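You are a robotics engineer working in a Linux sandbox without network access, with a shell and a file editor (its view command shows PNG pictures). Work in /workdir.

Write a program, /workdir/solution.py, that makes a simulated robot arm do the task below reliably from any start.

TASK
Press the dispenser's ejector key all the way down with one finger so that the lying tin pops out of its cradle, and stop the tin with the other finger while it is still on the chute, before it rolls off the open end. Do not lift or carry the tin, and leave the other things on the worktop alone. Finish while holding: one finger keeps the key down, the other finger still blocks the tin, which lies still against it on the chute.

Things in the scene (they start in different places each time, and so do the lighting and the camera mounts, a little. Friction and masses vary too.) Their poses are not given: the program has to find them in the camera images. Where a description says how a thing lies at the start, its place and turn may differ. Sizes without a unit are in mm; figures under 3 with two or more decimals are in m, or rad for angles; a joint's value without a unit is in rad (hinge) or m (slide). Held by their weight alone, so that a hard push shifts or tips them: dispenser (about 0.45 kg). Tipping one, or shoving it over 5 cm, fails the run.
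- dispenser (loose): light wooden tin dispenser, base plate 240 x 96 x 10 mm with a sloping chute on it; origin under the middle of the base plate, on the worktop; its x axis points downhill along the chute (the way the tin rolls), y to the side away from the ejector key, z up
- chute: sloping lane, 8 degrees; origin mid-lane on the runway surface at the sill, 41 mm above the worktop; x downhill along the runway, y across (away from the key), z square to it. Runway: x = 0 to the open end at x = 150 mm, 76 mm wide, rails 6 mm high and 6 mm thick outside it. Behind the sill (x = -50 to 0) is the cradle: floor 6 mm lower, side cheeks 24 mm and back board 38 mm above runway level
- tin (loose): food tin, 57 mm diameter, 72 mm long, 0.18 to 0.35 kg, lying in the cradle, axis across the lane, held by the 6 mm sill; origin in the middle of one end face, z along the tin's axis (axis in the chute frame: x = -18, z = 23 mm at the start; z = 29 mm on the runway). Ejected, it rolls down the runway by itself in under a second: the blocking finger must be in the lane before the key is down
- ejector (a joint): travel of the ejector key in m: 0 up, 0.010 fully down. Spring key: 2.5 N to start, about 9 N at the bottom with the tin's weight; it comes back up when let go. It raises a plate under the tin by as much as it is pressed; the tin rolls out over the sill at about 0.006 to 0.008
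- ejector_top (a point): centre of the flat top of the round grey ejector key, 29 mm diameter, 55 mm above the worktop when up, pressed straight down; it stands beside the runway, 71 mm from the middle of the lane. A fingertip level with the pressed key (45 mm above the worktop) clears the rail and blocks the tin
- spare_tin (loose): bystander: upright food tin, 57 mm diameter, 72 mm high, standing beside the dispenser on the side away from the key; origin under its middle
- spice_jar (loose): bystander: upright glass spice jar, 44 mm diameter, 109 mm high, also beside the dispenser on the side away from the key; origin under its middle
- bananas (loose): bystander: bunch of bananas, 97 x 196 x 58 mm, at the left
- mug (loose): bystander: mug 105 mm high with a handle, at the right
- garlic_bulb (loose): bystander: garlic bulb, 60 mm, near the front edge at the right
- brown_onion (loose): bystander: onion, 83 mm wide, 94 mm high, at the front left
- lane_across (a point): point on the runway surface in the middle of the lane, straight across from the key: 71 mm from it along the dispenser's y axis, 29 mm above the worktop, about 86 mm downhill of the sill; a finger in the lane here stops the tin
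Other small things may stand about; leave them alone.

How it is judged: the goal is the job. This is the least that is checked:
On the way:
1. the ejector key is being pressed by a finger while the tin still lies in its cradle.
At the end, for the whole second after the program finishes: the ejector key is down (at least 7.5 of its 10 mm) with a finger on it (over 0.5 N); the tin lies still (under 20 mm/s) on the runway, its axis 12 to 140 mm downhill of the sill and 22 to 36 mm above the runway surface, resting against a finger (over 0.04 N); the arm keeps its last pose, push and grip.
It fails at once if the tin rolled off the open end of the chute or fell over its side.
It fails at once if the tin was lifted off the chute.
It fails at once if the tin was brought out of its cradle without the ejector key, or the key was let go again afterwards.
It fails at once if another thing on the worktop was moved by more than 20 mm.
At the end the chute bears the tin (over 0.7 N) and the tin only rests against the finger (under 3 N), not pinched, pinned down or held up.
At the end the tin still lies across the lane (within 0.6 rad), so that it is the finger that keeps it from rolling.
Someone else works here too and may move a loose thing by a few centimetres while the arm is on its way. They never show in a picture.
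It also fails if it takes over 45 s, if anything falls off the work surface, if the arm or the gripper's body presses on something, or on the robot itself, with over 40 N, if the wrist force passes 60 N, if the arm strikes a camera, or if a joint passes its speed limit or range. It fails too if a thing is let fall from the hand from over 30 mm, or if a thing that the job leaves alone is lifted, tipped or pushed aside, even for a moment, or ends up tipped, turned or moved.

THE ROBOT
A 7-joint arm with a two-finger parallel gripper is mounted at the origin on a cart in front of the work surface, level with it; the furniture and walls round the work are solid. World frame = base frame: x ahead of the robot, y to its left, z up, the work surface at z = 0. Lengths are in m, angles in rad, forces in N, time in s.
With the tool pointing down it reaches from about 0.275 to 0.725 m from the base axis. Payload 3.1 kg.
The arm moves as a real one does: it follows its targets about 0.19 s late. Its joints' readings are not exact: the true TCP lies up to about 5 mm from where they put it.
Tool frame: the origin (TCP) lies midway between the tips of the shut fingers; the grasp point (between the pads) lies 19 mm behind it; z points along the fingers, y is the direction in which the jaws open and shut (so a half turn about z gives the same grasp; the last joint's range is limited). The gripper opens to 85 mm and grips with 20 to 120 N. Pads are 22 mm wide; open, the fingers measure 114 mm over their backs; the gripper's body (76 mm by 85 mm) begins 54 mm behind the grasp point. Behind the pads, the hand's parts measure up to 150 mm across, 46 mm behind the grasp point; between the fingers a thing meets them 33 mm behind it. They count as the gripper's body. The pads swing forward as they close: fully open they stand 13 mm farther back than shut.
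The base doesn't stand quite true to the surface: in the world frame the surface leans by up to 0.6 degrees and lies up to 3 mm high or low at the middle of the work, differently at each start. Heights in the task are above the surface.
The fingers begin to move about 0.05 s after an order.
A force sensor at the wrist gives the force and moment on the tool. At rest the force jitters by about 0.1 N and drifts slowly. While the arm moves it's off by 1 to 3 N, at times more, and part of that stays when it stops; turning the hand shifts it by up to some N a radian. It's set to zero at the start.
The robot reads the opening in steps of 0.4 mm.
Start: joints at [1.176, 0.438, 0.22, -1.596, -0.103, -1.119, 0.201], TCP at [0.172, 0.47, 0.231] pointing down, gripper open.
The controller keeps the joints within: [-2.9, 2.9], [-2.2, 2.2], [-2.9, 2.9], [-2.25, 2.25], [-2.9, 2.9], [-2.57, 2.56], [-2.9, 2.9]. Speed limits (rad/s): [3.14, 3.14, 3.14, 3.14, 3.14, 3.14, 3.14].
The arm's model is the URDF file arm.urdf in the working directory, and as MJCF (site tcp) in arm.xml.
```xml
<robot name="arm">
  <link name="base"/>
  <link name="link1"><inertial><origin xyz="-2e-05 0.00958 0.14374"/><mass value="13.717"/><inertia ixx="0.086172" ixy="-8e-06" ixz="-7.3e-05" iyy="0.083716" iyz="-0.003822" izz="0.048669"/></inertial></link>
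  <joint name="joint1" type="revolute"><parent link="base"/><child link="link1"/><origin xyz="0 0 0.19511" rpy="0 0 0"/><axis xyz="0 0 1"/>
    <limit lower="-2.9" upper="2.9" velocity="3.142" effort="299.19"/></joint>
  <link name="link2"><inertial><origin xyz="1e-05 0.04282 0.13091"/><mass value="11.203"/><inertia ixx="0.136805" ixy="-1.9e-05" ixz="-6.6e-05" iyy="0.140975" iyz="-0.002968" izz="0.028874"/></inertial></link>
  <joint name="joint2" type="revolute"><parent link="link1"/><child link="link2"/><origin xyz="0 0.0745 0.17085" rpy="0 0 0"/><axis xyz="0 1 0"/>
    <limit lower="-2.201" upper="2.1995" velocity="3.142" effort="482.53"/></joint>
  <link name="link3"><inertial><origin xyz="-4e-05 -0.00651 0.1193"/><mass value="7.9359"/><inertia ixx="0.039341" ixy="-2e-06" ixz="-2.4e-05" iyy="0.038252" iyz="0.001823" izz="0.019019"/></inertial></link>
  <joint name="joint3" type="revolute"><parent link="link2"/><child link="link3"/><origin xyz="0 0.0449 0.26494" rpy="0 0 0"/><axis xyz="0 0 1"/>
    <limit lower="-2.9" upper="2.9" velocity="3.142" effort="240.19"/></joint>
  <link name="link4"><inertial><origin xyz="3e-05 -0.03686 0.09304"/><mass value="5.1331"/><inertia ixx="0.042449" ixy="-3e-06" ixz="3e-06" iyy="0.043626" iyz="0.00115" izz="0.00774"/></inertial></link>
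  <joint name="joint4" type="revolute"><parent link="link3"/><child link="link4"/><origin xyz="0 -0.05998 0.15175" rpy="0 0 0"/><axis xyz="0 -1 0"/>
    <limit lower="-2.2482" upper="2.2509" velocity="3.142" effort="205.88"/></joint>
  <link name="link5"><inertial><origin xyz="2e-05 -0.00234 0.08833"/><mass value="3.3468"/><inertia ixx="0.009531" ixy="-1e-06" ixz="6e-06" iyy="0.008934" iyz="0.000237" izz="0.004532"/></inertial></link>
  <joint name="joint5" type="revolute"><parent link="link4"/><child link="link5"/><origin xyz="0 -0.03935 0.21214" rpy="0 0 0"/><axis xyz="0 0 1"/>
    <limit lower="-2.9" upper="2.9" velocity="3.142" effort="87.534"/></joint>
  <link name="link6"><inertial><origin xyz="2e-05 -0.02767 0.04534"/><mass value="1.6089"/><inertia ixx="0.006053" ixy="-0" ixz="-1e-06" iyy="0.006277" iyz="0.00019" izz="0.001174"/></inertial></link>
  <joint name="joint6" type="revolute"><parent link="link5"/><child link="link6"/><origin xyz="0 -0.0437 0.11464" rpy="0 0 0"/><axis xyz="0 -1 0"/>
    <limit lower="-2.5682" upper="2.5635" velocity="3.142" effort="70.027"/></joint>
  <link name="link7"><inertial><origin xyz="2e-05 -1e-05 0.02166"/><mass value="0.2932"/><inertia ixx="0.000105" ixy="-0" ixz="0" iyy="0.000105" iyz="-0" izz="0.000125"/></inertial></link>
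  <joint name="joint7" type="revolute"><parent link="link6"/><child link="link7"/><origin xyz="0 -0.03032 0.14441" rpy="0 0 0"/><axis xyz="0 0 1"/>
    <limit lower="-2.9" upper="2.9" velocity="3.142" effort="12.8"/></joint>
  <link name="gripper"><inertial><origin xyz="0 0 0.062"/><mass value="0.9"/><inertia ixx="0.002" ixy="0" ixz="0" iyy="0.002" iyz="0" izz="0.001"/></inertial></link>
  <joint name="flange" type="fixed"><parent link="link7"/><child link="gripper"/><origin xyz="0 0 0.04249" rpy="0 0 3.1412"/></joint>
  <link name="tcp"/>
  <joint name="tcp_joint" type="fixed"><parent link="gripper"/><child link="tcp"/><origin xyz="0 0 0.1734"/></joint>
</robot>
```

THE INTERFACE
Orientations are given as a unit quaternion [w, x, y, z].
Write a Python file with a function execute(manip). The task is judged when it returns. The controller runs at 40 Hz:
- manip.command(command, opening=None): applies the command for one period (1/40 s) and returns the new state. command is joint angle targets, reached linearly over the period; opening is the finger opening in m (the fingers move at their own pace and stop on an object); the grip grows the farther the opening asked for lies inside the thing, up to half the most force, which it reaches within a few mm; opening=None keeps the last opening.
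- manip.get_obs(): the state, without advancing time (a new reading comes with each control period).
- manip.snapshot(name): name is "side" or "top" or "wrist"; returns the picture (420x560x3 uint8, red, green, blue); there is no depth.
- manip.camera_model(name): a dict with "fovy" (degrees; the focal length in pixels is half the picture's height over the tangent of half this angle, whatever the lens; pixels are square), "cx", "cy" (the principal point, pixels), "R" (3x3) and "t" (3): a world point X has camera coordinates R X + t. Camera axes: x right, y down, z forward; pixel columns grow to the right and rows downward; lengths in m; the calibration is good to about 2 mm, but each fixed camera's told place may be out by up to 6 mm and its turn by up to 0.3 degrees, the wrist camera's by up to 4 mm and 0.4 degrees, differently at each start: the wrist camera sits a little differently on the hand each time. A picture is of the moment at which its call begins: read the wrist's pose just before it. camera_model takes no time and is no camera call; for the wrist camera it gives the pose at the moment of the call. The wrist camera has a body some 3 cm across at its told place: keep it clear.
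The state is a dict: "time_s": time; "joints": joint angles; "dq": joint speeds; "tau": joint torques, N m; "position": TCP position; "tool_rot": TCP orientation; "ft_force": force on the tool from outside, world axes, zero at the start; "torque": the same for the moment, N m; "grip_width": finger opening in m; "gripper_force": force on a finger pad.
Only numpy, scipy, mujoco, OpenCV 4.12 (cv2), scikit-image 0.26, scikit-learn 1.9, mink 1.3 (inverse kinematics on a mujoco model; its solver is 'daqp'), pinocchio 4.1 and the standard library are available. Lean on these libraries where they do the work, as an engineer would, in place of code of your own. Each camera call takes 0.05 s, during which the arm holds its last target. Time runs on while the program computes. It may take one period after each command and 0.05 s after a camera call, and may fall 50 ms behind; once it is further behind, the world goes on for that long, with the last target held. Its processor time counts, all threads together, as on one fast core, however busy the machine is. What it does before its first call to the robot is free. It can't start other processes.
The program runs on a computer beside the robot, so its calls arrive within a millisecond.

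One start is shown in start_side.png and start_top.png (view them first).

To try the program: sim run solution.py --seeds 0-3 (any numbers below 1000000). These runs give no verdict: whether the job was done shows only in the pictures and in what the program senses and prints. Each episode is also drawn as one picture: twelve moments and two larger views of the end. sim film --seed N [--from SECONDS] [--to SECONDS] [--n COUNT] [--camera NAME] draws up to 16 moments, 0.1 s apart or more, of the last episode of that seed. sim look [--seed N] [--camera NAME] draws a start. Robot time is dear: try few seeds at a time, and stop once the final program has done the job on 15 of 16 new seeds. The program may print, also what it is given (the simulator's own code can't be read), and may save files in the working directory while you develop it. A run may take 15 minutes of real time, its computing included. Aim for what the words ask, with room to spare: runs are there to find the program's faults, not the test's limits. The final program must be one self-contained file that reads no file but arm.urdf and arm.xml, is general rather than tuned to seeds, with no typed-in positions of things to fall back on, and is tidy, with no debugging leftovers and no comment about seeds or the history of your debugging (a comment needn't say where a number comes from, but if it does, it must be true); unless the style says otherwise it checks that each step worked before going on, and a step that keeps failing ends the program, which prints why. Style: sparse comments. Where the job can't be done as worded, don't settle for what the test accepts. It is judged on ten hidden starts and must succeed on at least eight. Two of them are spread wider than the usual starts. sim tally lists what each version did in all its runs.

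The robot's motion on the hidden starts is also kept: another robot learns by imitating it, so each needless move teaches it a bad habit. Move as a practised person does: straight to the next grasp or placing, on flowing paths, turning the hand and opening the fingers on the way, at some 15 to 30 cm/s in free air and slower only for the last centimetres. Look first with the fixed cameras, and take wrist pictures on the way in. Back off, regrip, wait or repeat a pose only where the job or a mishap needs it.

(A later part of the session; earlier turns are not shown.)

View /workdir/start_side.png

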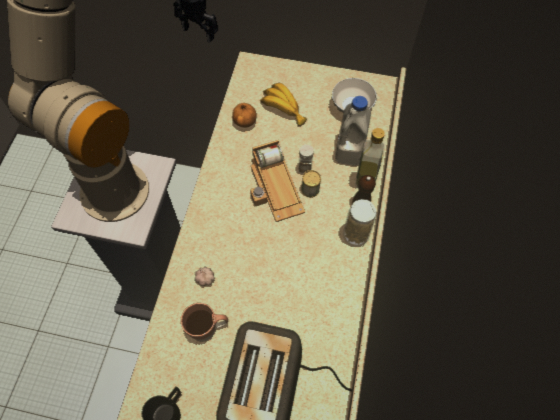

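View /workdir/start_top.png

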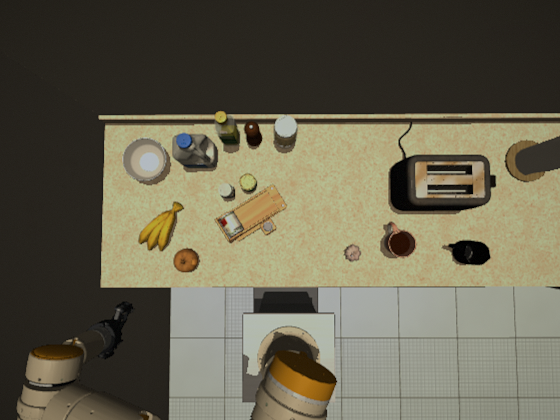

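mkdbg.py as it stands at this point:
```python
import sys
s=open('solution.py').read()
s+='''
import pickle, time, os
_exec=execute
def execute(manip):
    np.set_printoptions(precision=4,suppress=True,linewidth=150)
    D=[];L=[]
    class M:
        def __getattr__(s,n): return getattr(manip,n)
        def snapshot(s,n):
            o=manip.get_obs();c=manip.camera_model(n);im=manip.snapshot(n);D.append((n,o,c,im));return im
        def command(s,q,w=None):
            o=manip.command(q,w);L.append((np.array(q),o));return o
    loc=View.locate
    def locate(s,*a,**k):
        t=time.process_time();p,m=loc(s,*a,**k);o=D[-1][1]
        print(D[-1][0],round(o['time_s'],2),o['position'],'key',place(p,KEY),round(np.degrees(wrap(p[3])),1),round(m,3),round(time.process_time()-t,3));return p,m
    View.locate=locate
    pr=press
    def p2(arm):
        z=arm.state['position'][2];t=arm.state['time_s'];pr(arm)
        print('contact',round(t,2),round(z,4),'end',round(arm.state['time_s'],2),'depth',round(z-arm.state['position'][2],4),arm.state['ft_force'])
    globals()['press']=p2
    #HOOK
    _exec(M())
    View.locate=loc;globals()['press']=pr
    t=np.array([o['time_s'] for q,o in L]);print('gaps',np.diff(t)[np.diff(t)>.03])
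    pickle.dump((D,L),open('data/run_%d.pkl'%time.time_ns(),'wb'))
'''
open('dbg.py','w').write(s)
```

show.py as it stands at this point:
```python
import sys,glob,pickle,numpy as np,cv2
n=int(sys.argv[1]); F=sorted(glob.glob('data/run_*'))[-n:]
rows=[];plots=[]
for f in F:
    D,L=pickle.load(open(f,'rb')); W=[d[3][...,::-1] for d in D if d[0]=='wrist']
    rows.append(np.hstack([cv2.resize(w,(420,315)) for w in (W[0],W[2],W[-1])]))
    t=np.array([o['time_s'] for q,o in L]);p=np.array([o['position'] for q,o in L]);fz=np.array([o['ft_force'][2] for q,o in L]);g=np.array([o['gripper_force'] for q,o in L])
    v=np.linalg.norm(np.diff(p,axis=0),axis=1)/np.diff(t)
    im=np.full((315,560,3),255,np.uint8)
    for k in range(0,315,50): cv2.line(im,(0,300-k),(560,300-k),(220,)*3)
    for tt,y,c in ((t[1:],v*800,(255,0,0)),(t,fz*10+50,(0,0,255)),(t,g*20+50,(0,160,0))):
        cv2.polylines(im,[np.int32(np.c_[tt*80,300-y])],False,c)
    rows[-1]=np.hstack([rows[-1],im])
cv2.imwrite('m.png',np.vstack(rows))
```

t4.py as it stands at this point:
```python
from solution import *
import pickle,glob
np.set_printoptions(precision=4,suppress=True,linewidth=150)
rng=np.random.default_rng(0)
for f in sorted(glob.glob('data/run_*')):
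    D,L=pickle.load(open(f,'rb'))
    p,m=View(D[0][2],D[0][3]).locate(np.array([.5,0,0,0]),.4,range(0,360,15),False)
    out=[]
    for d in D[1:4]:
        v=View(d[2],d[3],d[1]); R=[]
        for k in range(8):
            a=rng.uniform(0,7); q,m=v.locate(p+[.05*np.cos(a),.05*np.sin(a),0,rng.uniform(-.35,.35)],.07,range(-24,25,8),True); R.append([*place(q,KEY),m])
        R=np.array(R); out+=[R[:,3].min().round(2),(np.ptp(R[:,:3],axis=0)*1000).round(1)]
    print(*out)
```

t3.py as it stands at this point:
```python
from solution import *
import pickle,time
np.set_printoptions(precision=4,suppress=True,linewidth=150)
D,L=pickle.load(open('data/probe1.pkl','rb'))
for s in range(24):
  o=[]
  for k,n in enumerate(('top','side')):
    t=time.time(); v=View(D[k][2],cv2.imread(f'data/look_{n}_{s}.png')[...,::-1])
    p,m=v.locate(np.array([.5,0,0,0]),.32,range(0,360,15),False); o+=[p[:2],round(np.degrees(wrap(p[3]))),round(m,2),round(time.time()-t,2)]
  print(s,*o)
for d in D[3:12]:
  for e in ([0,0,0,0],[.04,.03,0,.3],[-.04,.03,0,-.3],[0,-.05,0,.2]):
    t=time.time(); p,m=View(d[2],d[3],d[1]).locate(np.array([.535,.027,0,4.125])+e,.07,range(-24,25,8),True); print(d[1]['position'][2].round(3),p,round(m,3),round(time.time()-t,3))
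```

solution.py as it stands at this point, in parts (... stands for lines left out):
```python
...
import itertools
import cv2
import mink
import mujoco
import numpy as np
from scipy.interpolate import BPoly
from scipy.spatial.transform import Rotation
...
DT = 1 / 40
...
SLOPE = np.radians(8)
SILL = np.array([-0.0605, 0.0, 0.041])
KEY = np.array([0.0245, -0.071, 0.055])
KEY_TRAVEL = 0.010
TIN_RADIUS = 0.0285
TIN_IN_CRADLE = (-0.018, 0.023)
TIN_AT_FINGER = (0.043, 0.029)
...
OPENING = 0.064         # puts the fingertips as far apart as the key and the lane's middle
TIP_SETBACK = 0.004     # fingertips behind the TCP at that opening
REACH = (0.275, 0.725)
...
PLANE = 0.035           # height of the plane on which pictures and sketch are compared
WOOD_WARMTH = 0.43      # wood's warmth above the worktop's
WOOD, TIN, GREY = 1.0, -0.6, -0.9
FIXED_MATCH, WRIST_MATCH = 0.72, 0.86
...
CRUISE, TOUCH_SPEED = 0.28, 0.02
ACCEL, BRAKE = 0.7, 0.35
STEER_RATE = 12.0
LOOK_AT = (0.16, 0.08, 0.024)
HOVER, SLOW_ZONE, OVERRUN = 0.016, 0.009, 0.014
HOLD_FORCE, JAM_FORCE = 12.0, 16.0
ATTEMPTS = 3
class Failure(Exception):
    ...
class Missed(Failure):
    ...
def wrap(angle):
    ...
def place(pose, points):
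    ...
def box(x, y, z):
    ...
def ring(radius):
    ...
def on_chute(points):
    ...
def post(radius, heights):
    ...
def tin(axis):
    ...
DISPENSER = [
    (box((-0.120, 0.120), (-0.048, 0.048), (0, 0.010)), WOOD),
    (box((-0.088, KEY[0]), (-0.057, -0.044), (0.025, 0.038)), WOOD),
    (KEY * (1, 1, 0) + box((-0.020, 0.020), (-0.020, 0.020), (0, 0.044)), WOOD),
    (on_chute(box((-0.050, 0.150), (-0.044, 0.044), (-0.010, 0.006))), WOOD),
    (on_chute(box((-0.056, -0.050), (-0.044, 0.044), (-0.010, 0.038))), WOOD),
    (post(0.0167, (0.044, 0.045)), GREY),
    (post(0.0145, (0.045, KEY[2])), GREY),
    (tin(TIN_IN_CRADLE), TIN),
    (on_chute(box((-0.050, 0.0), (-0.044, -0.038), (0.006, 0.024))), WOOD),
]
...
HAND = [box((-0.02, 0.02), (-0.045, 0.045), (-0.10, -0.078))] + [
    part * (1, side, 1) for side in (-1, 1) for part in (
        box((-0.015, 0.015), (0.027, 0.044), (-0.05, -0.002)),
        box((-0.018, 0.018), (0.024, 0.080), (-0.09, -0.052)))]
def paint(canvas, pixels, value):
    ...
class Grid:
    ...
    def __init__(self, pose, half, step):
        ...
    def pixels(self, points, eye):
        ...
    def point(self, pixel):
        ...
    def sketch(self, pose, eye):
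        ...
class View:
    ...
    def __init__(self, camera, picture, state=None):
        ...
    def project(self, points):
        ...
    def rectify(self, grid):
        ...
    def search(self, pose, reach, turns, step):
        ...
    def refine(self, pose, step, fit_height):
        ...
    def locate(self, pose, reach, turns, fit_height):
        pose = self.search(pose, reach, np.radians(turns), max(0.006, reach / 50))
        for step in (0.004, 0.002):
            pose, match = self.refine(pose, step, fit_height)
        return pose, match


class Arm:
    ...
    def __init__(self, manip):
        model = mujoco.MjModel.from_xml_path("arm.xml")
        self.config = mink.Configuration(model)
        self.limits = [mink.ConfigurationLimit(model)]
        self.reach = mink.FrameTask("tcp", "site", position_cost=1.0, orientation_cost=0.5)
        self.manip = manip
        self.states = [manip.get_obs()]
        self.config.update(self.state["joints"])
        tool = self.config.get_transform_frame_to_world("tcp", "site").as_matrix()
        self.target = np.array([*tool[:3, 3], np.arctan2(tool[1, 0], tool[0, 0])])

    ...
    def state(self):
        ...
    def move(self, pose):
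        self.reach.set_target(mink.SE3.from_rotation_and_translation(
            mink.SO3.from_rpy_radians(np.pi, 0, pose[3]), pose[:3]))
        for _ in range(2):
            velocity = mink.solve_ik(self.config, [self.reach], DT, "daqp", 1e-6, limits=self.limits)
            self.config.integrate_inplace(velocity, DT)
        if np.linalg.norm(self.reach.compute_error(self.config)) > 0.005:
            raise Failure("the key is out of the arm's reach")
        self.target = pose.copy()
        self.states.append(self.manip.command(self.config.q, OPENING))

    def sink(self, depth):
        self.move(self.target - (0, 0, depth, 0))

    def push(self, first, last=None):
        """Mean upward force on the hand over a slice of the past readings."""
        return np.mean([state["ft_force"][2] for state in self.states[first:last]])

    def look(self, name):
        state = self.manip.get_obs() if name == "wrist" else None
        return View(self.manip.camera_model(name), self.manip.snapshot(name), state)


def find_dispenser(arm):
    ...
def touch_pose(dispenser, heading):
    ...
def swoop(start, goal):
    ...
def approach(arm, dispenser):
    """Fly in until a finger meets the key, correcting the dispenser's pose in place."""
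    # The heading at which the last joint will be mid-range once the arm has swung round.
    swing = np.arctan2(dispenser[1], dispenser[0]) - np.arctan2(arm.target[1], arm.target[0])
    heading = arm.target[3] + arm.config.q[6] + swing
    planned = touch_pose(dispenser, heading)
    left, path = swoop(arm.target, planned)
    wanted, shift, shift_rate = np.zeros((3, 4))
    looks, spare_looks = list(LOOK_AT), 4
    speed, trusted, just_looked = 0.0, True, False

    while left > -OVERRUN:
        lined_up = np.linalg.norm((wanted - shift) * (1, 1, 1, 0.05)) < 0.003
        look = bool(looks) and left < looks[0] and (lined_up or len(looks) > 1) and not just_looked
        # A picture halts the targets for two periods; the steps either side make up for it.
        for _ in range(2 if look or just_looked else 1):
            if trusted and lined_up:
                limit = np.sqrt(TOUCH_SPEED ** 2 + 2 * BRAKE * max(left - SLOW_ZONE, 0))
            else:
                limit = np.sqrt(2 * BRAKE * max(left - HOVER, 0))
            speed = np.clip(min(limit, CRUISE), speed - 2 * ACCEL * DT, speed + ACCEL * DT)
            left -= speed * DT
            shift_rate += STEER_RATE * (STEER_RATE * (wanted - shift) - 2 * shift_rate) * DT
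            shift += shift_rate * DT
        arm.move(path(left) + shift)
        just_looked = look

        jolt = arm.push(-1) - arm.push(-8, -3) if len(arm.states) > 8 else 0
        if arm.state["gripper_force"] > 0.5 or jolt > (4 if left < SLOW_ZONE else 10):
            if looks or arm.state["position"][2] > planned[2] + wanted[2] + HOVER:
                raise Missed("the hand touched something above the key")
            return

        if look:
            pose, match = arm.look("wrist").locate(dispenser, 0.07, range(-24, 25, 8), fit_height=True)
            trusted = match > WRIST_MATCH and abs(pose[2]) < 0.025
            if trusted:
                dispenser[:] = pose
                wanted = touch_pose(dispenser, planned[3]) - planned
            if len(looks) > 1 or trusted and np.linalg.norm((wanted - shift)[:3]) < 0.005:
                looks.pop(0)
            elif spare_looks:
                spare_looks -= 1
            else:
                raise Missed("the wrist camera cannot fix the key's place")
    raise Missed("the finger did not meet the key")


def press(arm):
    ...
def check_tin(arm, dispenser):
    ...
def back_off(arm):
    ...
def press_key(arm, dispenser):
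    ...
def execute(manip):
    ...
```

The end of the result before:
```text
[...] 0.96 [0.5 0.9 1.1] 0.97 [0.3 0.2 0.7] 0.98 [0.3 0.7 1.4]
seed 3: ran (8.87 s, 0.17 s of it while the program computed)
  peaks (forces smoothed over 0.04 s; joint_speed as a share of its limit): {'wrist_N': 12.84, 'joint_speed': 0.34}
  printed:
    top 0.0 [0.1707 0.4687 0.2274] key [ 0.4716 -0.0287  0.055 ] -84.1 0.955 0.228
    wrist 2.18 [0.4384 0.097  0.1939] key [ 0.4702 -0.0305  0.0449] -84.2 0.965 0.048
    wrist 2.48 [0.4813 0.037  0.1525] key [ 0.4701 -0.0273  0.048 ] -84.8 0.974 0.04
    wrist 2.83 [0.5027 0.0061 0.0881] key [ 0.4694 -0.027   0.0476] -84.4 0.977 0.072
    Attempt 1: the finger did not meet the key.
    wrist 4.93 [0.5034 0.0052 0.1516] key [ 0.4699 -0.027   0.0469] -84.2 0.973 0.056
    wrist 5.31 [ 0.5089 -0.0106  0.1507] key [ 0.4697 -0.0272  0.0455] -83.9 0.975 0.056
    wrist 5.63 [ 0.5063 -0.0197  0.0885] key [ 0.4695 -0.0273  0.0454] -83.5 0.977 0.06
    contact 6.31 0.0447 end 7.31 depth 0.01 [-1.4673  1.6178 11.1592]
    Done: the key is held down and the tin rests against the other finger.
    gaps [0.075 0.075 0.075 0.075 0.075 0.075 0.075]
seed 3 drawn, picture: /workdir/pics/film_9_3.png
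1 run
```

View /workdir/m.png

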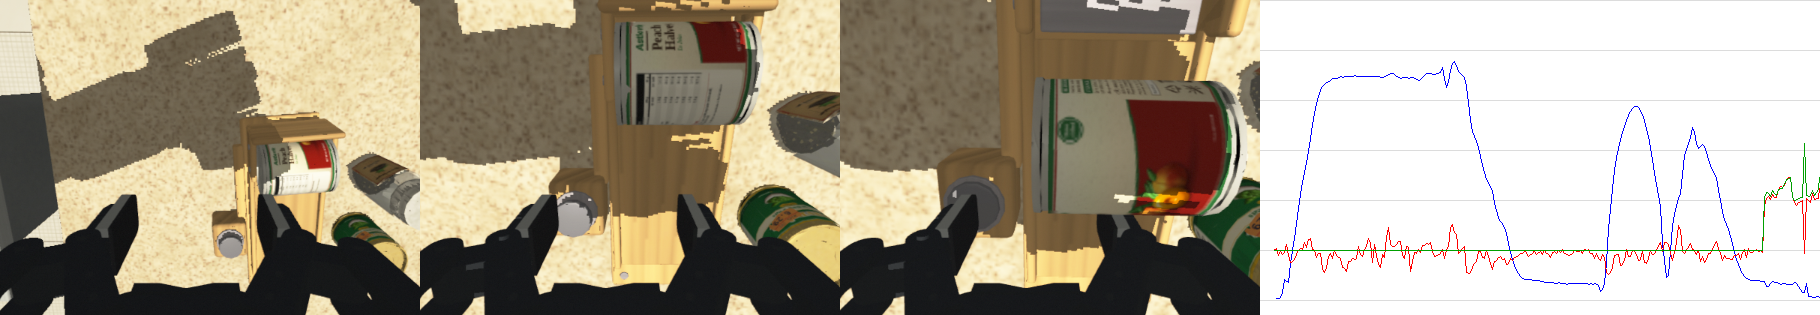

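```bash
cd /workdir; python - <<'E'
s=open('solution.py').read()
s=s.replace("""        jolt = arm.push(-1) - arm.push(-8, -3) if len(arm.states) > 8 else 0
        if arm.state["gripper_force"] > 0.5 or jolt > (4 if left < SLOW_ZONE else 10):
""","""        if arm.touching(jolt=4 if left < SLOW_ZONE else 10):
""")
s=s.replace('''    def look(self, name):''','''    def touching(self, jolt):
        if self.state["gripper_force"] > 0.5:
            return True
        return len(self.states) > 8 and self.push(-1) - self.push(-8, -3) > jolt

    def look(self, name):''')
s=s.replace("self.reach","self.task")
s=s.replace("        if look:\n            pose, match","        if look:  # The last look is repeated until it agrees with where the hand is going.\n            pose, match")
open('solution.py','w').write(s)
E
cat solution.py; awk 'length>105' solution.py
```

```bash
cd /workdir; sim run solution.py --seeds 1000-1007 --film
```

```text
"""Press the dispenser's key with one finger while the other finger stops the tin.

A pose is (x, y, z, yaw). The dispenser is found by matching a 3-D sketch of it to the
pictures' warmth, log(red / blue), which shadows hardly change.
"""
import itertools

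import cv2
import mink
import mujoco
import numpy as np
from scipy.interpolate import BPoly
from scipy.spatial.transform import Rotation

cv2.setNumThreads(1)

DT = 1 / 40

# Dispenser frame
SLOPE = np.radians(8)
SILL = np.array([-0.0605, 0.0, 0.041])
KEY = np.array([0.0245, -0.071, 0.055])
KEY_TRAVEL = 0.010
TIN_RADIUS = 0.0285
TIN_IN_CRADLE = (-0.018, 0.023)
TIN_AT_FINGER = (0.043, 0.029)

# Hand
OPENING = 0.064         # puts the fingertips as far apart as the key and the lane's middle
TIP_SETBACK = 0.004     # fingertips behind the TCP at that opening
REACH = (0.275, 0.725)

# Vision
PLANE = 0.035           # height of the plane on which pictures and sketch are compared
WOOD_WARMTH = 0.43      # wood's warmth above the worktop's
WOOD, TIN, GREY = 1.0, -0.6, -0.9
FIXED_MATCH, WRIST_MATCH = 0.72, 0.86

# Motion; distances are along the path that is left to the key
CRUISE, TOUCH_SPEED = 0.28, 0.02
ACCEL, BRAKE = 0.7, 0.35
STEER_RATE = 12.0
LOOK_AT = (0.16, 0.08, 0.024)
HOVER, SLOW_ZONE, OVERRUN = 0.016, 0.009, 0.014
HOLD_FORCE, JAM_FORCE = 12.0, 16.0
ATTEMPTS = 3


class Failure(Exception):
    pass


class Missed(Failure):
    """The key has not been pressed, so the hand may still back off."""


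def wrap(angle):
    return (angle + np.pi) % (2 * np.pi) - np.pi


def place(pose, points):
    c, s = np.cos(pose[3]), np.sin(pose[3])
    return np.asarray(points) @ np.array([[c, s, 0], [-s, c, 0], [0, 0, 1]]) + pose[:3]


def box(x, y, z):
    return np.array(list(itertools.product(x, y, z)), float)


def ring(radius):
    angles = np.linspace(0, 2 * np.pi, 24, endpoint=False)
    return radius * np.c_[np.cos(angles), np.sin(angles)]


def on_chute(points):
    return Rotation.from_euler("y", SLOPE).apply(points) + SILL


def post(radius, heights):
    return np.array([(*(KEY[:2] + p), z) for p in ring(radius) for z in heights])


def tin(axis):
    return on_chute([(x, y, z) for x, z in ring(TIN_RADIUS) + axis for y in (-0.036, 0.036)])


# Convex solids and their shades, in painting order.
DISPENSER = [
    (box((-0.120, 0.120), (-0.048, 0.048), (0, 0.010)), WOOD),
    (box((-0.088, KEY[0]), (-0.057, -0.044), (0.025, 0.038)), WOOD),
    (KEY * (1, 1, 0) + box((-0.020, 0.020), (-0.020, 0.020), (0, 0.044)), WOOD),
    (on_chute(box((-0.050, 0.150), (-0.044, 0.044), (-0.010, 0.006))), WOOD),
    (on_chute(box((-0.056, -0.050), (-0.044, 0.044), (-0.010, 0.038))), WOOD),
    (post(0.0167, (0.044, 0.045)), GREY),
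    (post(0.0145, (0.045, KEY[2])), GREY),
    (tin(TIN_IN_CRADLE), TIN),
    (on_chute(box((-0.050, 0.0), (-0.044, -0.038), (0.006, 0.024))), WOOD),
]

# Generous outline of the hand in the tool frame, to mask it in wrist pictures.
HAND = [box((-0.02, 0.02), (-0.045, 0.045), (-0.10, -0.078))] + [
    part * (1, side, 1) for side in (-1, 1) for part in (
        box((-0.015, 0.015), (0.027, 0.044), (-0.05, -0.002)),
        box((-0.018, 0.018), (0.024, 0.080), (-0.09, -0.052)))]


def paint(canvas, pixels, value):
    hull = cv2.convexHull(np.round(pixels * 16).astype(np.int32))
    cv2.fillConvexPoly(canvas, hull, value, shift=4)


class Grid:
    """A level square patch around a pose, sampled as a picture."""

    def __init__(self, pose, half, step):
        self.step, self.middle = step, round(half / step)
        self.shape = (2 * self.middle + 1,) * 2
        self.corner = pose[:3] + (-step * self.middle, -step * self.middle, PLANE)

    def pixels(self, points, eye):
        rays = points - eye
        hits = eye + rays * (self.corner[2] - eye[2]) / rays[:, 2:]
        return (hits - self.corner)[:, :2] / self.step

    def point(self, pixel):
        return self.corner + self.step * np.array([*pixel, 0])

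    def sketch(self, pose, eye):
        canvas = np.zeros(self.shape, np.float32)
        for solid, shade in DISPENSER:
            paint(canvas, self.pixels(place(pose, solid), eye), shade)
        return canvas


class View:
    """One picture as shades: 0 for the worktop, 1 for wood, negative for grey things."""

    def __init__(self, camera, picture, state=None):
        height, width = picture.shape[:2]
        focal = height / 2 / np.tan(np.radians(camera["fovy"]) / 2)
        lens = np.array([[focal, 0, camera["cx"]], [0, focal, camera["cy"]], [0, 0, 1]])
        self.projection = lens @ np.c_[camera["R"], camera["t"]]
        self.eye = -np.transpose(camera["R"]) @ camera["t"]
        self.clear = np.ones((height, width), np.float32)
        if state is not None:
            tool = Rotation.from_quat(state["tool_rot"], scalar_first=True)
            for part in HAND:
                paint(self.clear, self.project(tool.apply(part) + state["position"]), 0)
        colour = cv2.blur(picture.astype(np.float32), (3, 3)) + 1
        self.warmth = cv2.log(colour[..., 0] / colour[..., 2]) / WOOD_WARMTH

    def project(self, points):
        image = np.c_[points, np.ones(len(points))] @ self.projection.T
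        return image[:, :2] / image[:, 2:]

    def rectify(self, grid):
        """Shades on the grid, and where they are usable."""
        homography = np.c_[self.projection[:, :2] * grid.step, self.projection @ [*grid.corner, 1]]
        warmth, clear = (cv2.warpPerspective(layer, homography, grid.shape,
                                             flags=cv2.INTER_LINEAR | cv2.WARP_INVERSE_MAP)
                         for layer in (self.warmth, self.clear))
        usable = clear > 0.99
        shades = warmth - (np.median(warmth[usable][::7]) if usable.any() else 0)
        usable &= shades < 1.9
        return np.clip(shades, GREY, WOOD) * usable, usable

    def search(self, pose, reach, turns, step):
        """The best-matching pose within reach of the given one."""
        small, large = Grid(pose, 0.16, step), Grid(pose, 0.16 + reach, step)
        shades, usable = self.rectify(large)
        seen = np.dstack([shades, usable]).astype(np.float32)
        found = []
        for turn in turns:
            sketch = small.sketch(pose + (0, 0, 0, turn), self.eye)
            # How much better than bare worktop the sketch explains the picture, in squared error.
            gain = cv2.matchTemplate(seen, np.dstack([2 * sketch, -sketch ** 2]), cv2.TM_CCORR)
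            _, best, _, pixel = cv2.minMaxLoc(gain)
            shift = (np.array(pixel) + small.middle - large.middle) * step
            found.append((best, (*shift, 0, turn)))
        return pose + max(found)[1]

    def refine(self, pose, step, fit_height):
        """Align the sketch with the picture; returns the pose and the correlation."""
        grid = Grid(pose, 0.16, step)
        shades, usable = self.rectify(grid)
        sketch = grid.sketch(pose, self.eye)
        band = np.ones((2 * round(0.01 / step) + 1,) * 2, np.uint8)
        mask = cv2.dilate(np.uint8(sketch != 0), band) & cv2.erode(np.uint8(usable), None)
        try:
            match, warp = cv2.findTransformECC(
                sketch, shades, np.eye(2, 3, dtype=np.float32),
                cv2.MOTION_AFFINE if fit_height else cv2.MOTION_EUCLIDEAN,
                (cv2.TERM_CRITERIA_COUNT | cv2.TERM_CRITERIA_EPS, 12, 1e-3), mask, 5)
        except cv2.error:
            return pose, 0.0
        turn = complex(warp[0, 0] + warp[1, 1], warp[1, 0] - warp[0, 1]) / 2
        key = grid.pixels(place(pose, [KEY]), self.eye)[0]
        # A dispenser that looks larger than its sketch is nearer the camera.
        moved = self.eye + (grid.point(warp @ (*key, 1)) - self.eye) / abs(turn)
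        yaw = pose[3] + np.angle(turn)
        offset = place(np.array([0, 0, 0, np.angle(turn)]), pose[:3] - grid.point(key))
        return np.array([*(moved + offset), yaw]), match

    def locate(self, pose, reach, turns, fit_height):
        pose = self.search(pose, reach, np.radians(turns), max(0.006, reach / 50))
        for step in (0.004, 0.002):
            pose, match = self.refine(pose, step, fit_height)
        return pose, match


class Arm:
    """Commands the downward-pointing hand by its pose; the yaw is that of the tool's x axis."""

    def __init__(self, manip):
        model = mujoco.MjModel.from_xml_path("arm.xml")
        self.config = mink.Configuration(model)
        self.limits = [mink.ConfigurationLimit(model)]
        self.task = mink.FrameTask("tcp", "site", position_cost=1.0, orientation_cost=0.5)
        self.manip = manip
        self.states = [manip.get_obs()]
        self.config.update(self.state["joints"])
        tool = self.config.get_transform_frame_to_world("tcp", "site").as_matrix()
        self.target = np.array([*tool[:3, 3], np.arctan2(tool[1, 0], tool[0, 0])])

    @property
    def state(self):
        return self.states[-1]

    def move(self, pose):
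        self.task.set_target(mink.SE3.from_rotation_and_translation(
            mink.SO3.from_rpy_radians(np.pi, 0, pose[3]), pose[:3]))
        for _ in range(2):
            velocity = mink.solve_ik(self.config, [self.task], DT, "daqp", 1e-6, limits=self.limits)
            self.config.integrate_inplace(velocity, DT)
        if np.linalg.norm(self.task.compute_error(self.config)) > 0.005:
            raise Failure("the key is out of the arm's reach")
        self.target = pose.copy()
        self.states.append(self.manip.command(self.config.q, OPENING))

    def sink(self, depth):
        self.move(self.target - (0, 0, depth, 0))

    def push(self, first, last=None):
        """Mean upward force on the hand over a slice of the past readings."""
        return np.mean([state["ft_force"][2] for state in self.states[first:last]])

    def touching(self, jolt):
        if self.state["gripper_force"] > 0.5:
            return True
        return len(self.states) > 8 and self.push(-1) - self.push(-8, -3) > jolt

    def look(self, name):
        state = self.manip.get_obs() if name == "wrist" else None
        return View(self.manip.camera_model(name), self.manip.snapshot(name), state)


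def find_dispenser(arm):
    middle = np.array([np.mean(REACH), 0, 0, 0])
    for name in ("top", "side") * ATTEMPTS:
        pose, match = arm.look(name).locate(middle, 0.4, range(0, 360, 15), fit_height=False)
        if match > FIXED_MATCH:
            return pose
    raise Failure("the fixed cameras do not show the dispenser")


def touch_pose(dispenser, heading):
    """The hand just touching the key, its camera uphill, with the yaw nearest to heading."""
    point = place(dispenser, KEY * (1, 0.5, 1) - (0, 0, TIP_SETBACK))
    return np.array([*point, heading + wrap(dispenser[3] + np.pi - heading)])


def swoop(start, goal):
    """A path that sets off level and ends straight down; returns its length and pose(left)."""
    above = np.array([*goal[:2], start[2], goal[3]])
    low = goal + (0, 0, 0.025, 0)
    controls = np.array([start, (start + above) / 2, above, low])
    poses = BPoly(controls[:, None], [0, 1])(np.linspace(0, 1, 300))
    poses = np.vstack([poses, goal, goal - (0, 0, 2 * OVERRUN, 0)])
    along = np.r_[0, np.cumsum(np.linalg.norm(np.diff(poses[:, :3], axis=0), axis=1))]
    length = along[-2]
    return length, lambda left: np.array([np.interp(length - left, along, c) for c in poses.T])


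def approach(arm, dispenser):
    """Fly in until a finger meets the key, correcting the dispenser's pose in place."""
    # The heading at which the last joint will be mid-range once the arm has swung round.
    swing = np.arctan2(dispenser[1], dispenser[0]) - np.arctan2(arm.target[1], arm.target[0])
    heading = arm.target[3] + arm.config.q[6] + swing
    planned = touch_pose(dispenser, heading)
    left, path = swoop(arm.target, planned)
    wanted, shift, shift_rate = np.zeros((3, 4))
    looks, spare_looks = list(LOOK_AT), 4
    speed, trusted, just_looked = 0.0, True, False

    while left > -OVERRUN:
        lined_up = np.linalg.norm((wanted - shift) * (1, 1, 1, 0.05)) < 0.003
        look = bool(looks) and left < looks[0] and (lined_up or len(looks) > 1) and not just_looked
        # A picture halts the targets for two periods; the steps either side make up for it.
        for _ in range(2 if look or just_looked else 1):
            if trusted and lined_up:
                limit = np.sqrt(TOUCH_SPEED ** 2 + 2 * BRAKE * max(left - SLOW_ZONE, 0))
            else:
                limit = np.sqrt(2 * BRAKE * max(left - HOVER, 0))
            speed = np.clip(min(limit, CRUISE), speed - 2 * ACCEL * DT, speed + ACCEL * DT)
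            left -= speed * DT
            shift_rate += STEER_RATE * (STEER_RATE * (wanted - shift) - 2 * shift_rate) * DT
            shift += shift_rate * DT
        arm.move(path(left) + shift)
        just_looked = look

        if arm.touching(jolt=4 if left < SLOW_ZONE else 10):
            if looks or arm.state["position"][2] > planned[2] + wanted[2] + HOVER:
                raise Missed("the hand touched something above the key")
            return

        if look:  # The last look is repeated until it agrees with where the hand is going.
            pose, match = arm.look("wrist").locate(dispenser, 0.07, range(-24, 25, 8), fit_height=True)
            trusted = match > WRIST_MATCH and abs(pose[2]) < 0.025
            if trusted:
                dispenser[:] = pose
                wanted = touch_pose(dispenser, planned[3]) - planned
            if len(looks) > 1 or trusted and np.linalg.norm((wanted - shift)[:3]) < 0.005:
                looks.pop(0)
            elif spare_looks:
                spare_looks -= 1
            else:
                raise Missed("the wrist camera cannot fix the key's place")
    raise Missed("the finger did not meet the key")


def press(arm):
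    """From first contact, take the key to its stop and settle on the holding force."""
    top = np.mean([state["position"][2] for state in arm.states[-2:]])
    tare = arm.push(-7, -2)
    steady = 0
    for _ in range(round(4 / DT)):
        force = arm.push(-2) - tare
        depth = top - arm.state["position"][2]
        if force > JAM_FORCE and depth < 0.4 * KEY_TRAVEL:
            raise Missed("the finger came down on something rigid")
        stroke_left = arm.target[2] - (top - KEY_TRAVEL - 0.0005)
        step = np.clip(2e-4 * (HOLD_FORCE - force), -0.02, 0.003) * DT
        if stroke_left > 0 and force < HOLD_FORCE:
            step = max(step, min(stroke_left / 2, TOUCH_SPEED * DT))
        arm.sink(step)
        steady = steady + 1 if abs(force - HOLD_FORCE) < 2 else 0
        if steady >= 4 and depth > 0.85 * KEY_TRAVEL:
            return
    raise Failure("the key does not settle at its stop")


def check_tin(arm, dispenser):
    """Keep holding until two pictures show the tin lying unchanged at the finger."""
    grid, before = Grid(dispenser, 0.16, 0.002), None
    for _ in range(12):
        view = arm.look("wrist")
        shades, usable = view.rectify(grid)
        outline = np.zeros(grid.shape, np.uint8)
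        paint(outline, grid.pixels(place(dispenser, tin(TIN_AT_FINGER)), view.eye), 1)
        spot = usable & (outline > 0)
        if before is not None and spot.any():
            covered = np.mean(shades[spot] < WOOD / 2)
            change = np.mean(np.abs(shades - before)[spot])
            if covered > 0.75 and change < 0.03:
                return
        before = shades
        for _ in range(4):
            arm.sink(0)
    raise Failure("the tin is not lying still against the finger")


def back_off(arm):
    """Unload the finger at once, then rise until the wrist camera has a wide view."""
    start = np.array([*arm.target[:2], max(arm.target[2], arm.state["position"][2]), arm.target[3]])
    rise = max(0.17 - start[2], 0.02)
    for u in np.linspace(0.1, 1, 30):
        arm.move(start + (0, 0, rise * u * u * (3 - 2 * u), 0))


def press_key(arm, dispenser):
    for attempt in range(1, ATTEMPTS + 1):
        try:
            approach(arm, dispenser)
            press(arm)
            return
        except Missed as why:
            print(f"Attempt {attempt}: {why}.")
            back_off(arm)
    raise Failure(f"the key was not pressed in {ATTEMPTS} attempts")


def execute(manip):
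    arm = Arm(manip)
    try:
        dispenser = find_dispenser(arm)
        press_key(arm, dispenser)
        check_tin(arm, dispenser)
    except Failure as why:
        print(f"Stopped: {why}.")
    else:
        print("Done: the key is held down and the tin rests against the other finger.")
```

```text
seed 1000: ran (5.83 s, 0.18 s of it while the program computed)
  peaks (forces smoothed over 0.04 s; joint_speed as a share of its limit): {'wrist_N': 13.08, 'joint_speed': 0.23}
  printed:
    Done: the key is held down and the tin rests against the other finger.
seed 1001: ran (6.97 s, 0.4 s of it while the program computed)
  peaks (forces smoothed over 0.04 s; joint_speed as a share of its limit): {'wrist_N': 11.84, 'joint_speed': 0.4}
  printed:
    Done: the key is held down and the tin rests against the other finger.
seed 1002: ran (6.66 s, 0.28 s of it while the program computed)
  peaks (forces smoothed over 0.04 s; joint_speed as a share of its limit): {'wrist_N': 12.24, 'joint_speed': 0.3}
  printed:
    Done: the key is held down and the tin rests against the other finger.
seed 1003: ran (7.45 s, 0.7 s of it while the program computed)
  peaks (forces smoothed over 0.04 s; joint_speed as a share of its limit): {'wrist_N': 12.07, 'joint_speed': 0.33}
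  printed:
    Done: the key is held down and the tin rests against the other finger.
seed 1004: ran (6.23 s, 0.16 s of it while the program computed)
  peaks (forces smoothed over 0.04 s; joint_speed as a share of its limit): {'wrist_N': 15.59, 'joint_speed': 0.47}
  printed:
    Done: the key is held down and the tin rests against the other finger.
seed 1005: ran (5.58 s, 0.21 s of it while the program computed)
  peaks (forces smoothed over 0.04 s; joint_speed as a share of its limit): {'wrist_N': 14.32, 'joint_speed': 0.32}
  printed:
    Done: the key is held down and the tin rests against the other finger.
seed 1006: ran (6.24 s, 0.09 s of it while the program computed)
  peaks (forces smoothed over 0.04 s; joint_speed as a share of its limit): {'wrist_N': 12.0, 'joint_speed': 0.25}
  printed:
    Done: the key is held down and the tin rests against the other finger.
seed 1007: ran (5.4 s, 0.1 s of it while the program computed)
  peaks (forces smoothed over 0.04 s; joint_speed as a share of its limit): {'wrist_N': 13.68, 'joint_speed': 0.2}
  printed:
    Done: the key is held down and the tin rests against the other finger.
seed 1000 drawn, picture: /workdir/pics/film_17_1000.png
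seed 1001 drawn, picture: /workdir/pics/film_17_1001.png
seed 1002 drawn, picture: /workdir/pics/film_17_1002.png
seed 1003 drawn, picture: /workdir/pics/film_17_1003.png
seed 1004 drawn, picture: /workdir/pics/film_17_1004.png
seed 1005 drawn, picture: /workdir/pics/film_17_1005.png
seed 1006 drawn, picture: /workdir/pics/film_17_1006.png
seed 1007 drawn, picture: /workdir/pics/film_17_1007.png
8 run
```

```bash
cd /workdir; cat > ends.py <<'E'
import sys,cv2,numpy as np
I=[cv2.imread(f)[675:] for f in sys.argv[1:]]
I=[cv2.resize(np.hstack([i[:,:600],cv2.resize(i[100:325,720:1020],(600,450))]),(900,338)) for i in I]
cv2.imwrite('m2.png',np.vstack([np.hstack(I[k:k+2]) for k in range(0,len(I),2)]))
E
python ends.py pics/film_17_100?.png; python mkdbg.py; sim run dbg.py --seeds 1001,1003; python show.py 2
```

View /workdir/m2.png

View /workdir/m.png

```text
seed 1001: ran (6.6 s, 0.23 s of it while the program computed)
  peaks (forces smoothed over 0.04 s; joint_speed as a share of its limit): {'wrist_N': 12.36, 'joint_speed': 0.52}
  printed:
    top 0.0 [0.1705 0.4688 0.2275] key [ 0.3852 -0.2388  0.055 ] -65.0 0.842 0.208
    wrist 2.72 [ 0.3757 -0.1081  0.1883] key [ 0.3874 -0.2418  0.0432] -64.2 0.953 0.076
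    wrist 3.08 [ 0.4031 -0.1805  0.1488] key [ 0.3862 -0.2372  0.0466] -64.7 0.962 0.059
    wrist 3.43 [ 0.4159 -0.2189  0.0875] key [ 0.3856 -0.2371  0.045 ] -64.6 0.973 0.06
    contact 4.1 0.0459 end 5.1 depth 0.0099 [-0.4076  0.8851 11.3554]
    Done: the key is held down and the tin rests against the other finger.
    gaps [0.1416 0.075  0.1417 0.075 ]
seed 1003: ran (6.58 s, 0.13 s of it while the program computed)
  peaks (forces smoothed over 0.04 s; joint_speed as a share of its limit): {'wrist_N': 11.6, 'joint_speed': 0.32}
  printed:
    top 0.0 [0.1699 0.466  0.2258] key [ 0.4637 -0.1728  0.055 ] -79.1 0.935 0.21
    wrist 2.63 [ 0.4404 -0.0574  0.1865] key [ 0.4603 -0.1848  0.0456] -78.7 0.941 0.071
    wrist 2.93 [ 0.474  -0.1286  0.1484] key [ 0.46   -0.1826  0.0477] -79.2 0.972 0.052
    wrist 3.26 [ 0.4895 -0.1707  0.0902] key [ 0.46   -0.1824  0.0478] -79.0 0.984 0.044
    contact 3.96 0.047 end 5.03 depth 0.0098 [-0.7498  0.0856 10.9504]
    Done: the key is held down and the tin rests against the other finger.
    gaps [0.075 0.075 0.075 0.075]
seed 1001 drawn, picture: /workdir/pics/film_19_1001.png
seed 1003 drawn, picture: /workdir/pics/film_19_1003.png
2 run
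```

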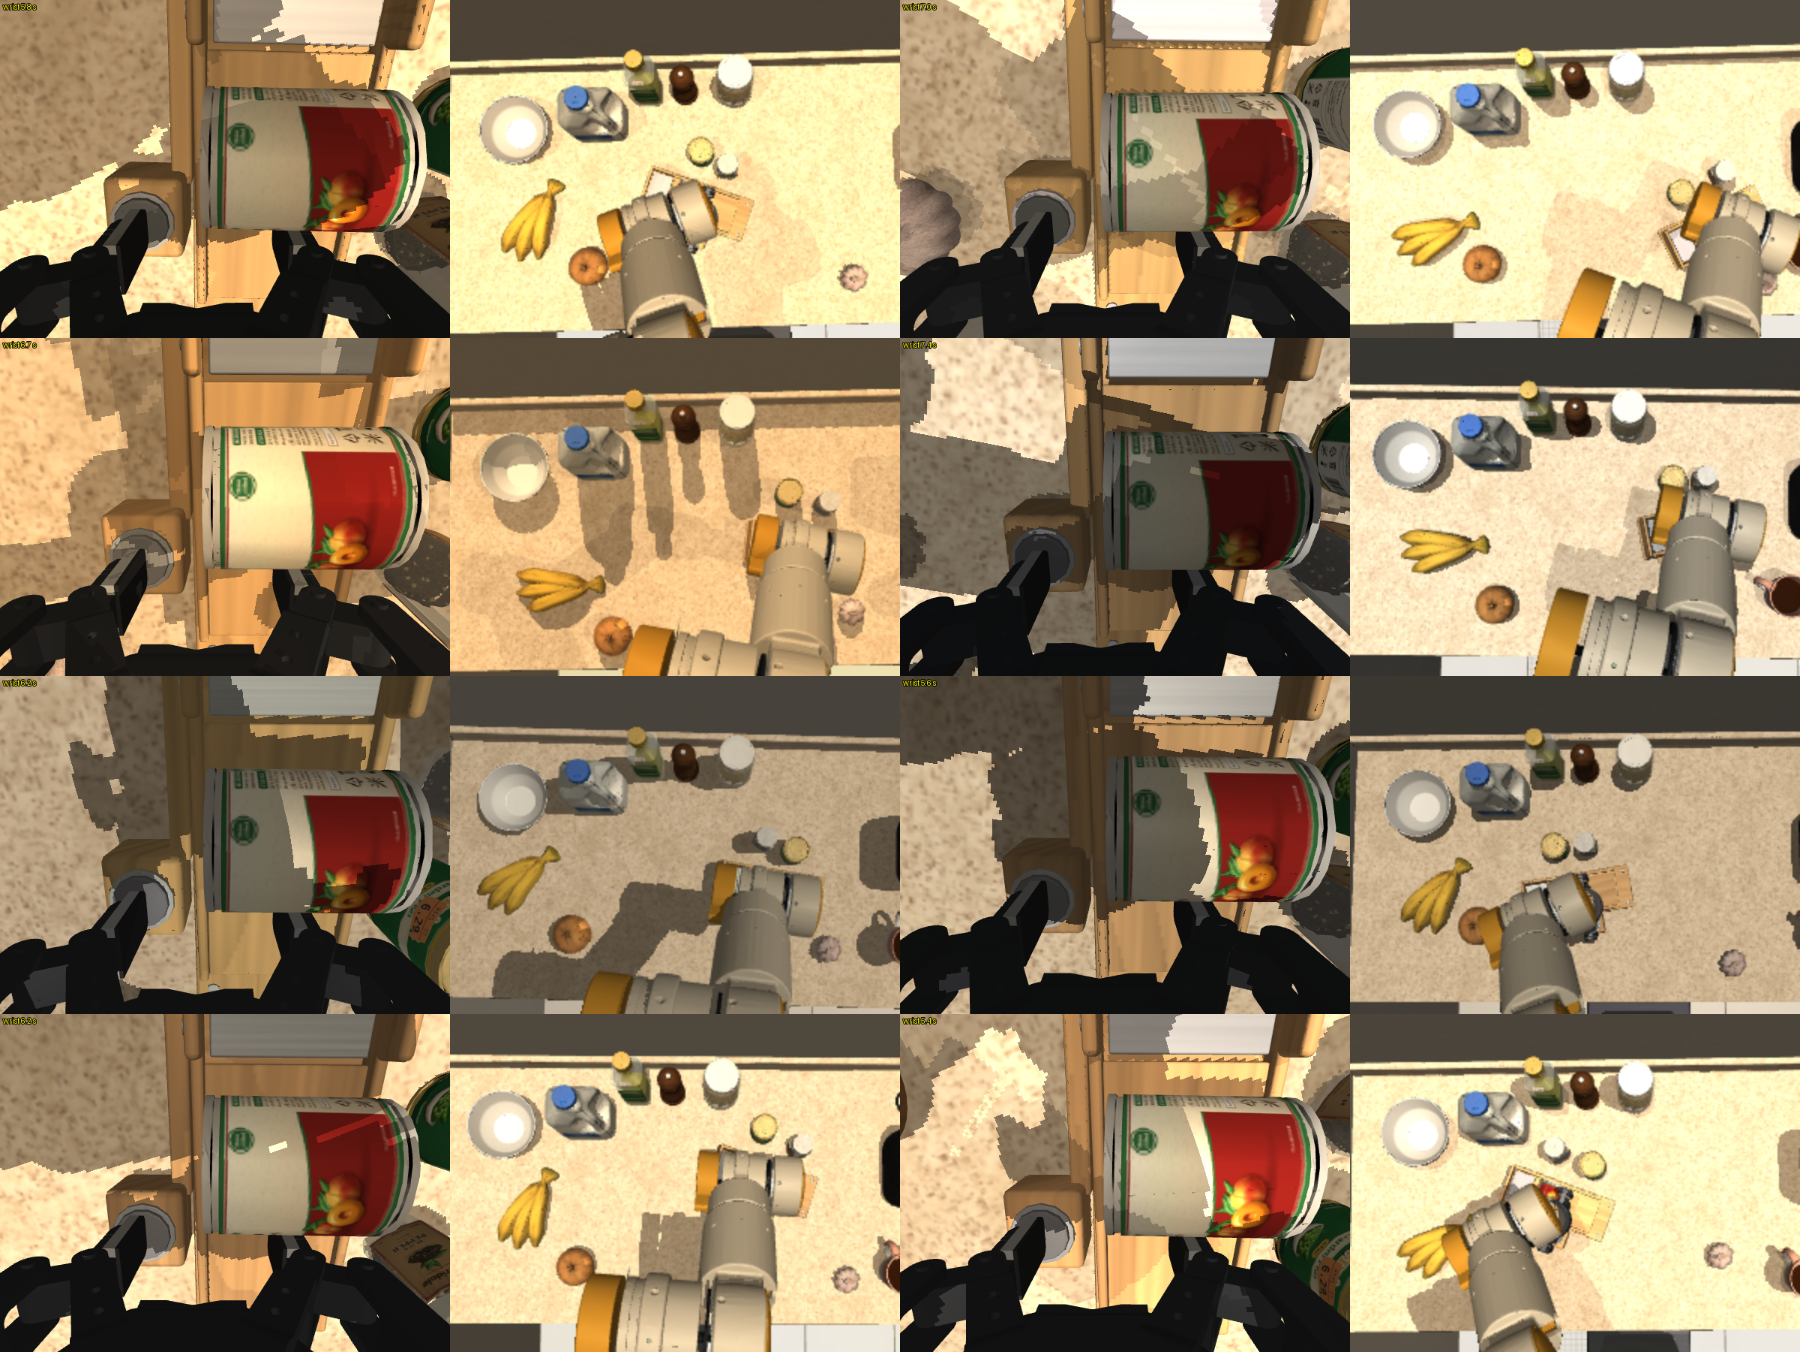

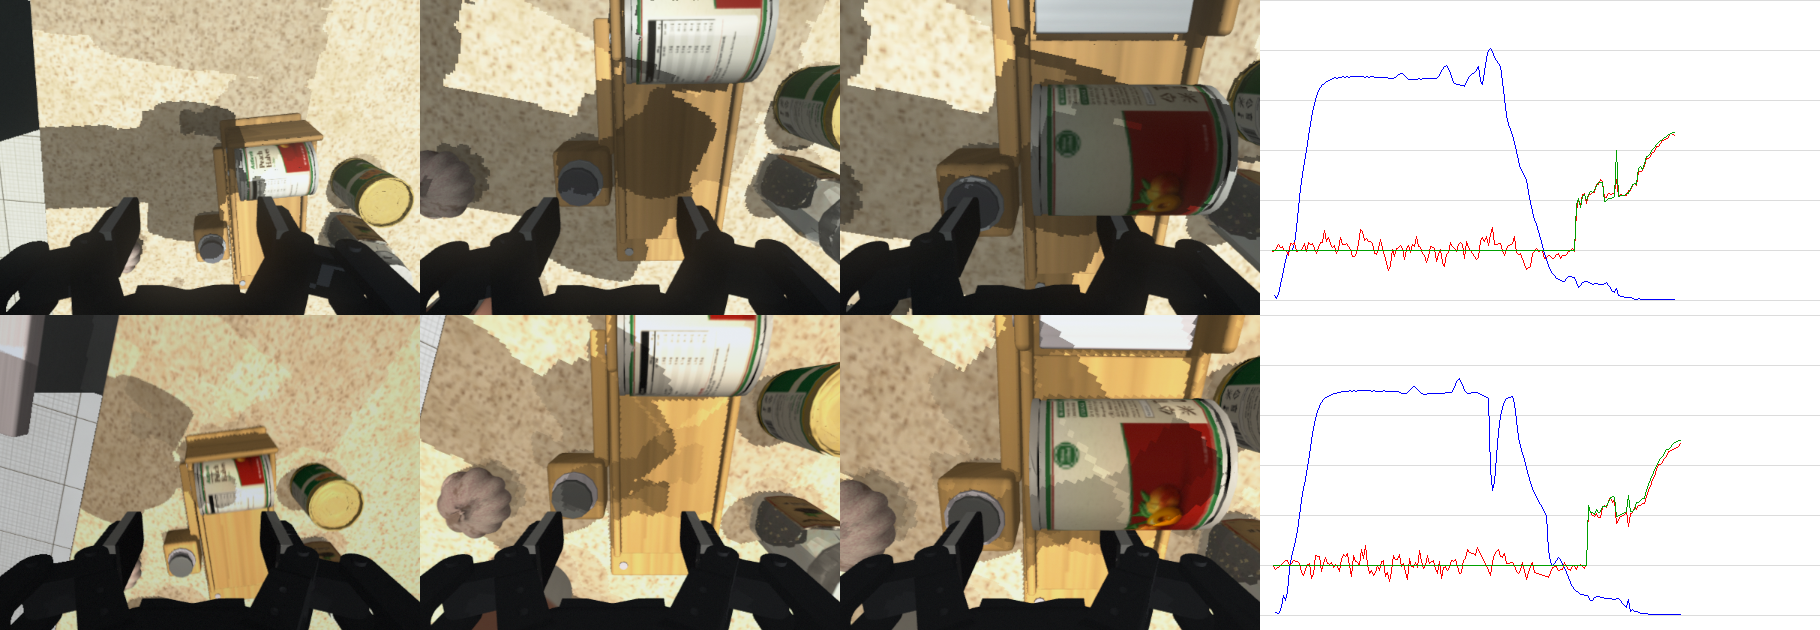

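```bash
cd /workdir; cat > t5.py <<'E'
from solution import *
import pickle,glob,cProfile,pstats
D,L=pickle.load(open(sorted(glob.glob('data/run_*'))[-1],'rb'))
p,m=View(D[0][2],D[0][3]).locate(np.array([.5,0,0,0]),.4,range(0,360,15),False)
def f():
  for k in range(10):
    for d in D[1:4]: View(d[2],d[3],d[1]).locate(p,.07,range(-24,25,8),True)
cProfile.run('f()','/tmp/p'); pstats.Stats('/tmp/p').sort_stats('tottime').print_stats(12)
E
python t5.py | tail -22 | cut -c1-140
```

```text
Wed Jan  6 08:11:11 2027    /tmp/p

         52444 function calls in 1.871 seconds

   Ordered by: internal time
   List reduced from 99 to 12 due to restriction <12>

   ncalls  tottime  percall  cumtime  percall filename:lineno(function)
      210    0.783    0.004    0.783    0.004 {matchTemplate}
       60    0.683    0.011    0.683    0.011 {findTransformECC}
       30    0.056    0.002    0.056    0.002 {blur}
      180    0.052    0.000    0.052    0.000 {warpPerspective}
     2640    0.041    0.000    0.041    0.000 {method 'astype' of 'numpy.ndarray' objects}
       30    0.032    0.001    0.160    0.005 /workdir/solution.py:138(__init__)
     2490    0.027    0.000    0.027    0.000 /workdir/solution.py:120(pixels)
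     2550    0.025    0.000    0.031    0.000 /workdir/solution.py:61(place)
        1    0.014    0.014    1.871    1.871 /workdir/t5.py:5(f)
       30    0.012    0.000    0.902    0.030 /workdir/solution.py:167(search)
     2580    0.012    0.000    0.012    0.000 {fillConvexPoly}
```

```bash
cd /workdir; python - <<'E'
s=open('solution.py').read()
s=s.replace("np.radians(turns), max(0.006, reach / 50))","np.radians(turns), step=0.01)")
s=s.replace("(0.004, 0.002)","(0.005, 0.003)").replace("EPS, 12, 1e-3","EPS, 8, 1e-3")
s=s.replace("dispenser, 0.07, range(-24, 25, 8)","dispenser, 0.07, range(-20, 21, 10)")
s=s.replace("usable &= shades < 1.9\n","usable &= shades < 1.9      # far warmer than wood: fruit, the red of the label\n")
open('solution.py','w').write(s)
E
sed -i 's/range(-24,25,8)/range(-20,21,10)/' t3.py t4.py t5.py; sed -i 's/,\.32,/,.4,/' t3.py; python t5.py | grep seconds; python t4.py; python t3.py | awk 'NR<=24 || NR%4==2'
```

```text
         44254 function calls in 1.147 seconds
0.0 [ 63.6 106.4  21.8] 0.0 [ 87.4 123.5  11.8] 0.97 [0.5 0.4 2.2]
0.97 [0.4 1.3 1.2] 0.98 [0.5 0.8 1.9] 0.98 [1.  0.8 2.6]
0.97 [0.5 1.3 2.2] 0.95 [0.7 0.5 2.1] 0.95 [0.6 1.  1.7]
0.93 [0.7 0.8 1.8] 0.94 [0.6 0.5 1.6] 0.95 [0.9 1.6 5.8]
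0.0 [223.4 104.8 160.5] 0.98 [0.7 0.7 0.9] 0.98 [0.5 0.7 1.5]
0.0 [510.9 130.1 132.7] 0.0 [ 85.9 358.1  99.6] 0.97 [0.4 1.5 2.5]
0.0 [ 62.8 211.2 272. ] 0.0 [353.6 438.4 307.4] 0.97 [0.4 1.4 2.3]
0.0 [ 93.7 147.1 296.3] 0.0 [185.2 182.5 226.8] 0.98 [0.4 0.5 1.2]
0.95 [ 1.6  6.5 11.5] 0.97 [0.5 0.4 1.3] 0.97 [0.4 0.7 2.1]
0 [0.5407 0.0338] -123 0.97 0.22 [0.5313 0.0398] -121 0.89 0.22
1 [0.5816 0.0854] -57 0.96 0.19 [0.5507 0.0742] -62 0.94 0.19
2 [0.5542 0.0485] -116 0.94 0.56 [0.5118 0.0127] -116 0.84 0.31
3 [0.5611 0.0167] -83 0.95 0.24 [ 0.5216 -0.0042] -85 0.93 0.27
4 [0.4872 0.0719] -117 0.91 0.26 [0.475  0.0533] -119 0.81 0.21
5 [0.5646 0.0974] -104 0.83 0.19 [0.5489 0.0597] -104 0.79 0.21
6 [ 0.5359 -0.1369] -99 0.85 0.22 [ 0.5059 -0.1717] -98 0.86 0.34
7 [0.5351 0.0207] -108 0.94 0.19 [ 0.4977 -0.0178] -110 0.86 0.19
8 [0.5088 0.1992] -69 0.87 0.23 [0.4752 0.1795] -71 0.84 0.19
9 [ 0.5089 -0.0839] -71 0.91 0.2 [ 0.4652 -0.0934] -73 0.86 0.18
10 [ 0.5025 -0.0997] -112 0.88 0.16 [ 0.4626 -0.1472] -116 0.86 0.15
11 [0.4838 0.1079] -123 0.96 0.22 [0.4848 0.0669] -122 0.84 0.19
12 [0.5477 0.1178] -114 0.9 0.21 [0.5096 0.0819] -111 0.85 0.19
13 [0.5676 0.0759] -105 0.94 0.18 [0.5105 0.0518] -105 0.9 0.2
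14 [0.4729 0.0522] -64 0.96 0.21 [0.456 0.046] -70 0.96 0.21
15 [0.5214 0.0835] -120 0.87 0.28 [0.4839 0.0665] -119 0.78 0.29
16 [ 0.583  -0.0401] -100 0.89 0.19 [ 0.5586 -0.0448] -104 0.87 0.21
17 [ 0.59   -0.1298] -97 0.91 0.25 [ 0.5553 -0.1485] -100 0.9 0.2
18 [ 0.5876 -0.0277] -118 0.94 0.18 [ 0.5608 -0.0408] -117 0.88 0.16
19 [0.5192 0.2101] -119 0.87 0.16 [0.5037 0.1847] -119 0.86 0.19
20 [ 0.594  -0.0578] -87 0.93 0.2 [ 0.5485 -0.105 ] -87 0.91 0.19
21 [ 0.4897 -0.0601] -120 0.86 0.19 [ 0.4962 -0.1143] -119 0.89 0.2
22 [ 0.4925 -0.1615] -80 0.84 0.15 [ 0.4982 -0.1903] -81 0.82 0.15
23 [0.5546 0.1121] -118 0.95 0.15 [0.5417 0.0781] -119 0.88 0.17
0.228 [ 0.6357  0.0085 -0.1896  2.8621] 0.0 0.035
0.218 [ 0.5345  0.0274 -0.0015  4.1422] 0.982 0.03
0.202 [ 0.5339  0.0279 -0.0015  4.1337] 0.977 0.033
0.18 [ 0.5351  0.0274 -0.005   4.1443] 0.985 0.03
0.15 [ 0.5348  0.0278 -0.0054  4.148 ] 0.985 0.035
0.118 [ 0.5349  0.0277 -0.0026  4.1365] 0.988 0.024
0.091 [ 0.5344  0.0277 -0.0028  4.1375] 0.991 0.025
0.072 [ 0.5359  0.027  -0.0001  4.1367] 0.988 0.039
0.067 [ 0.535   0.0275 -0.0007  4.1341] 0.989 0.033
```

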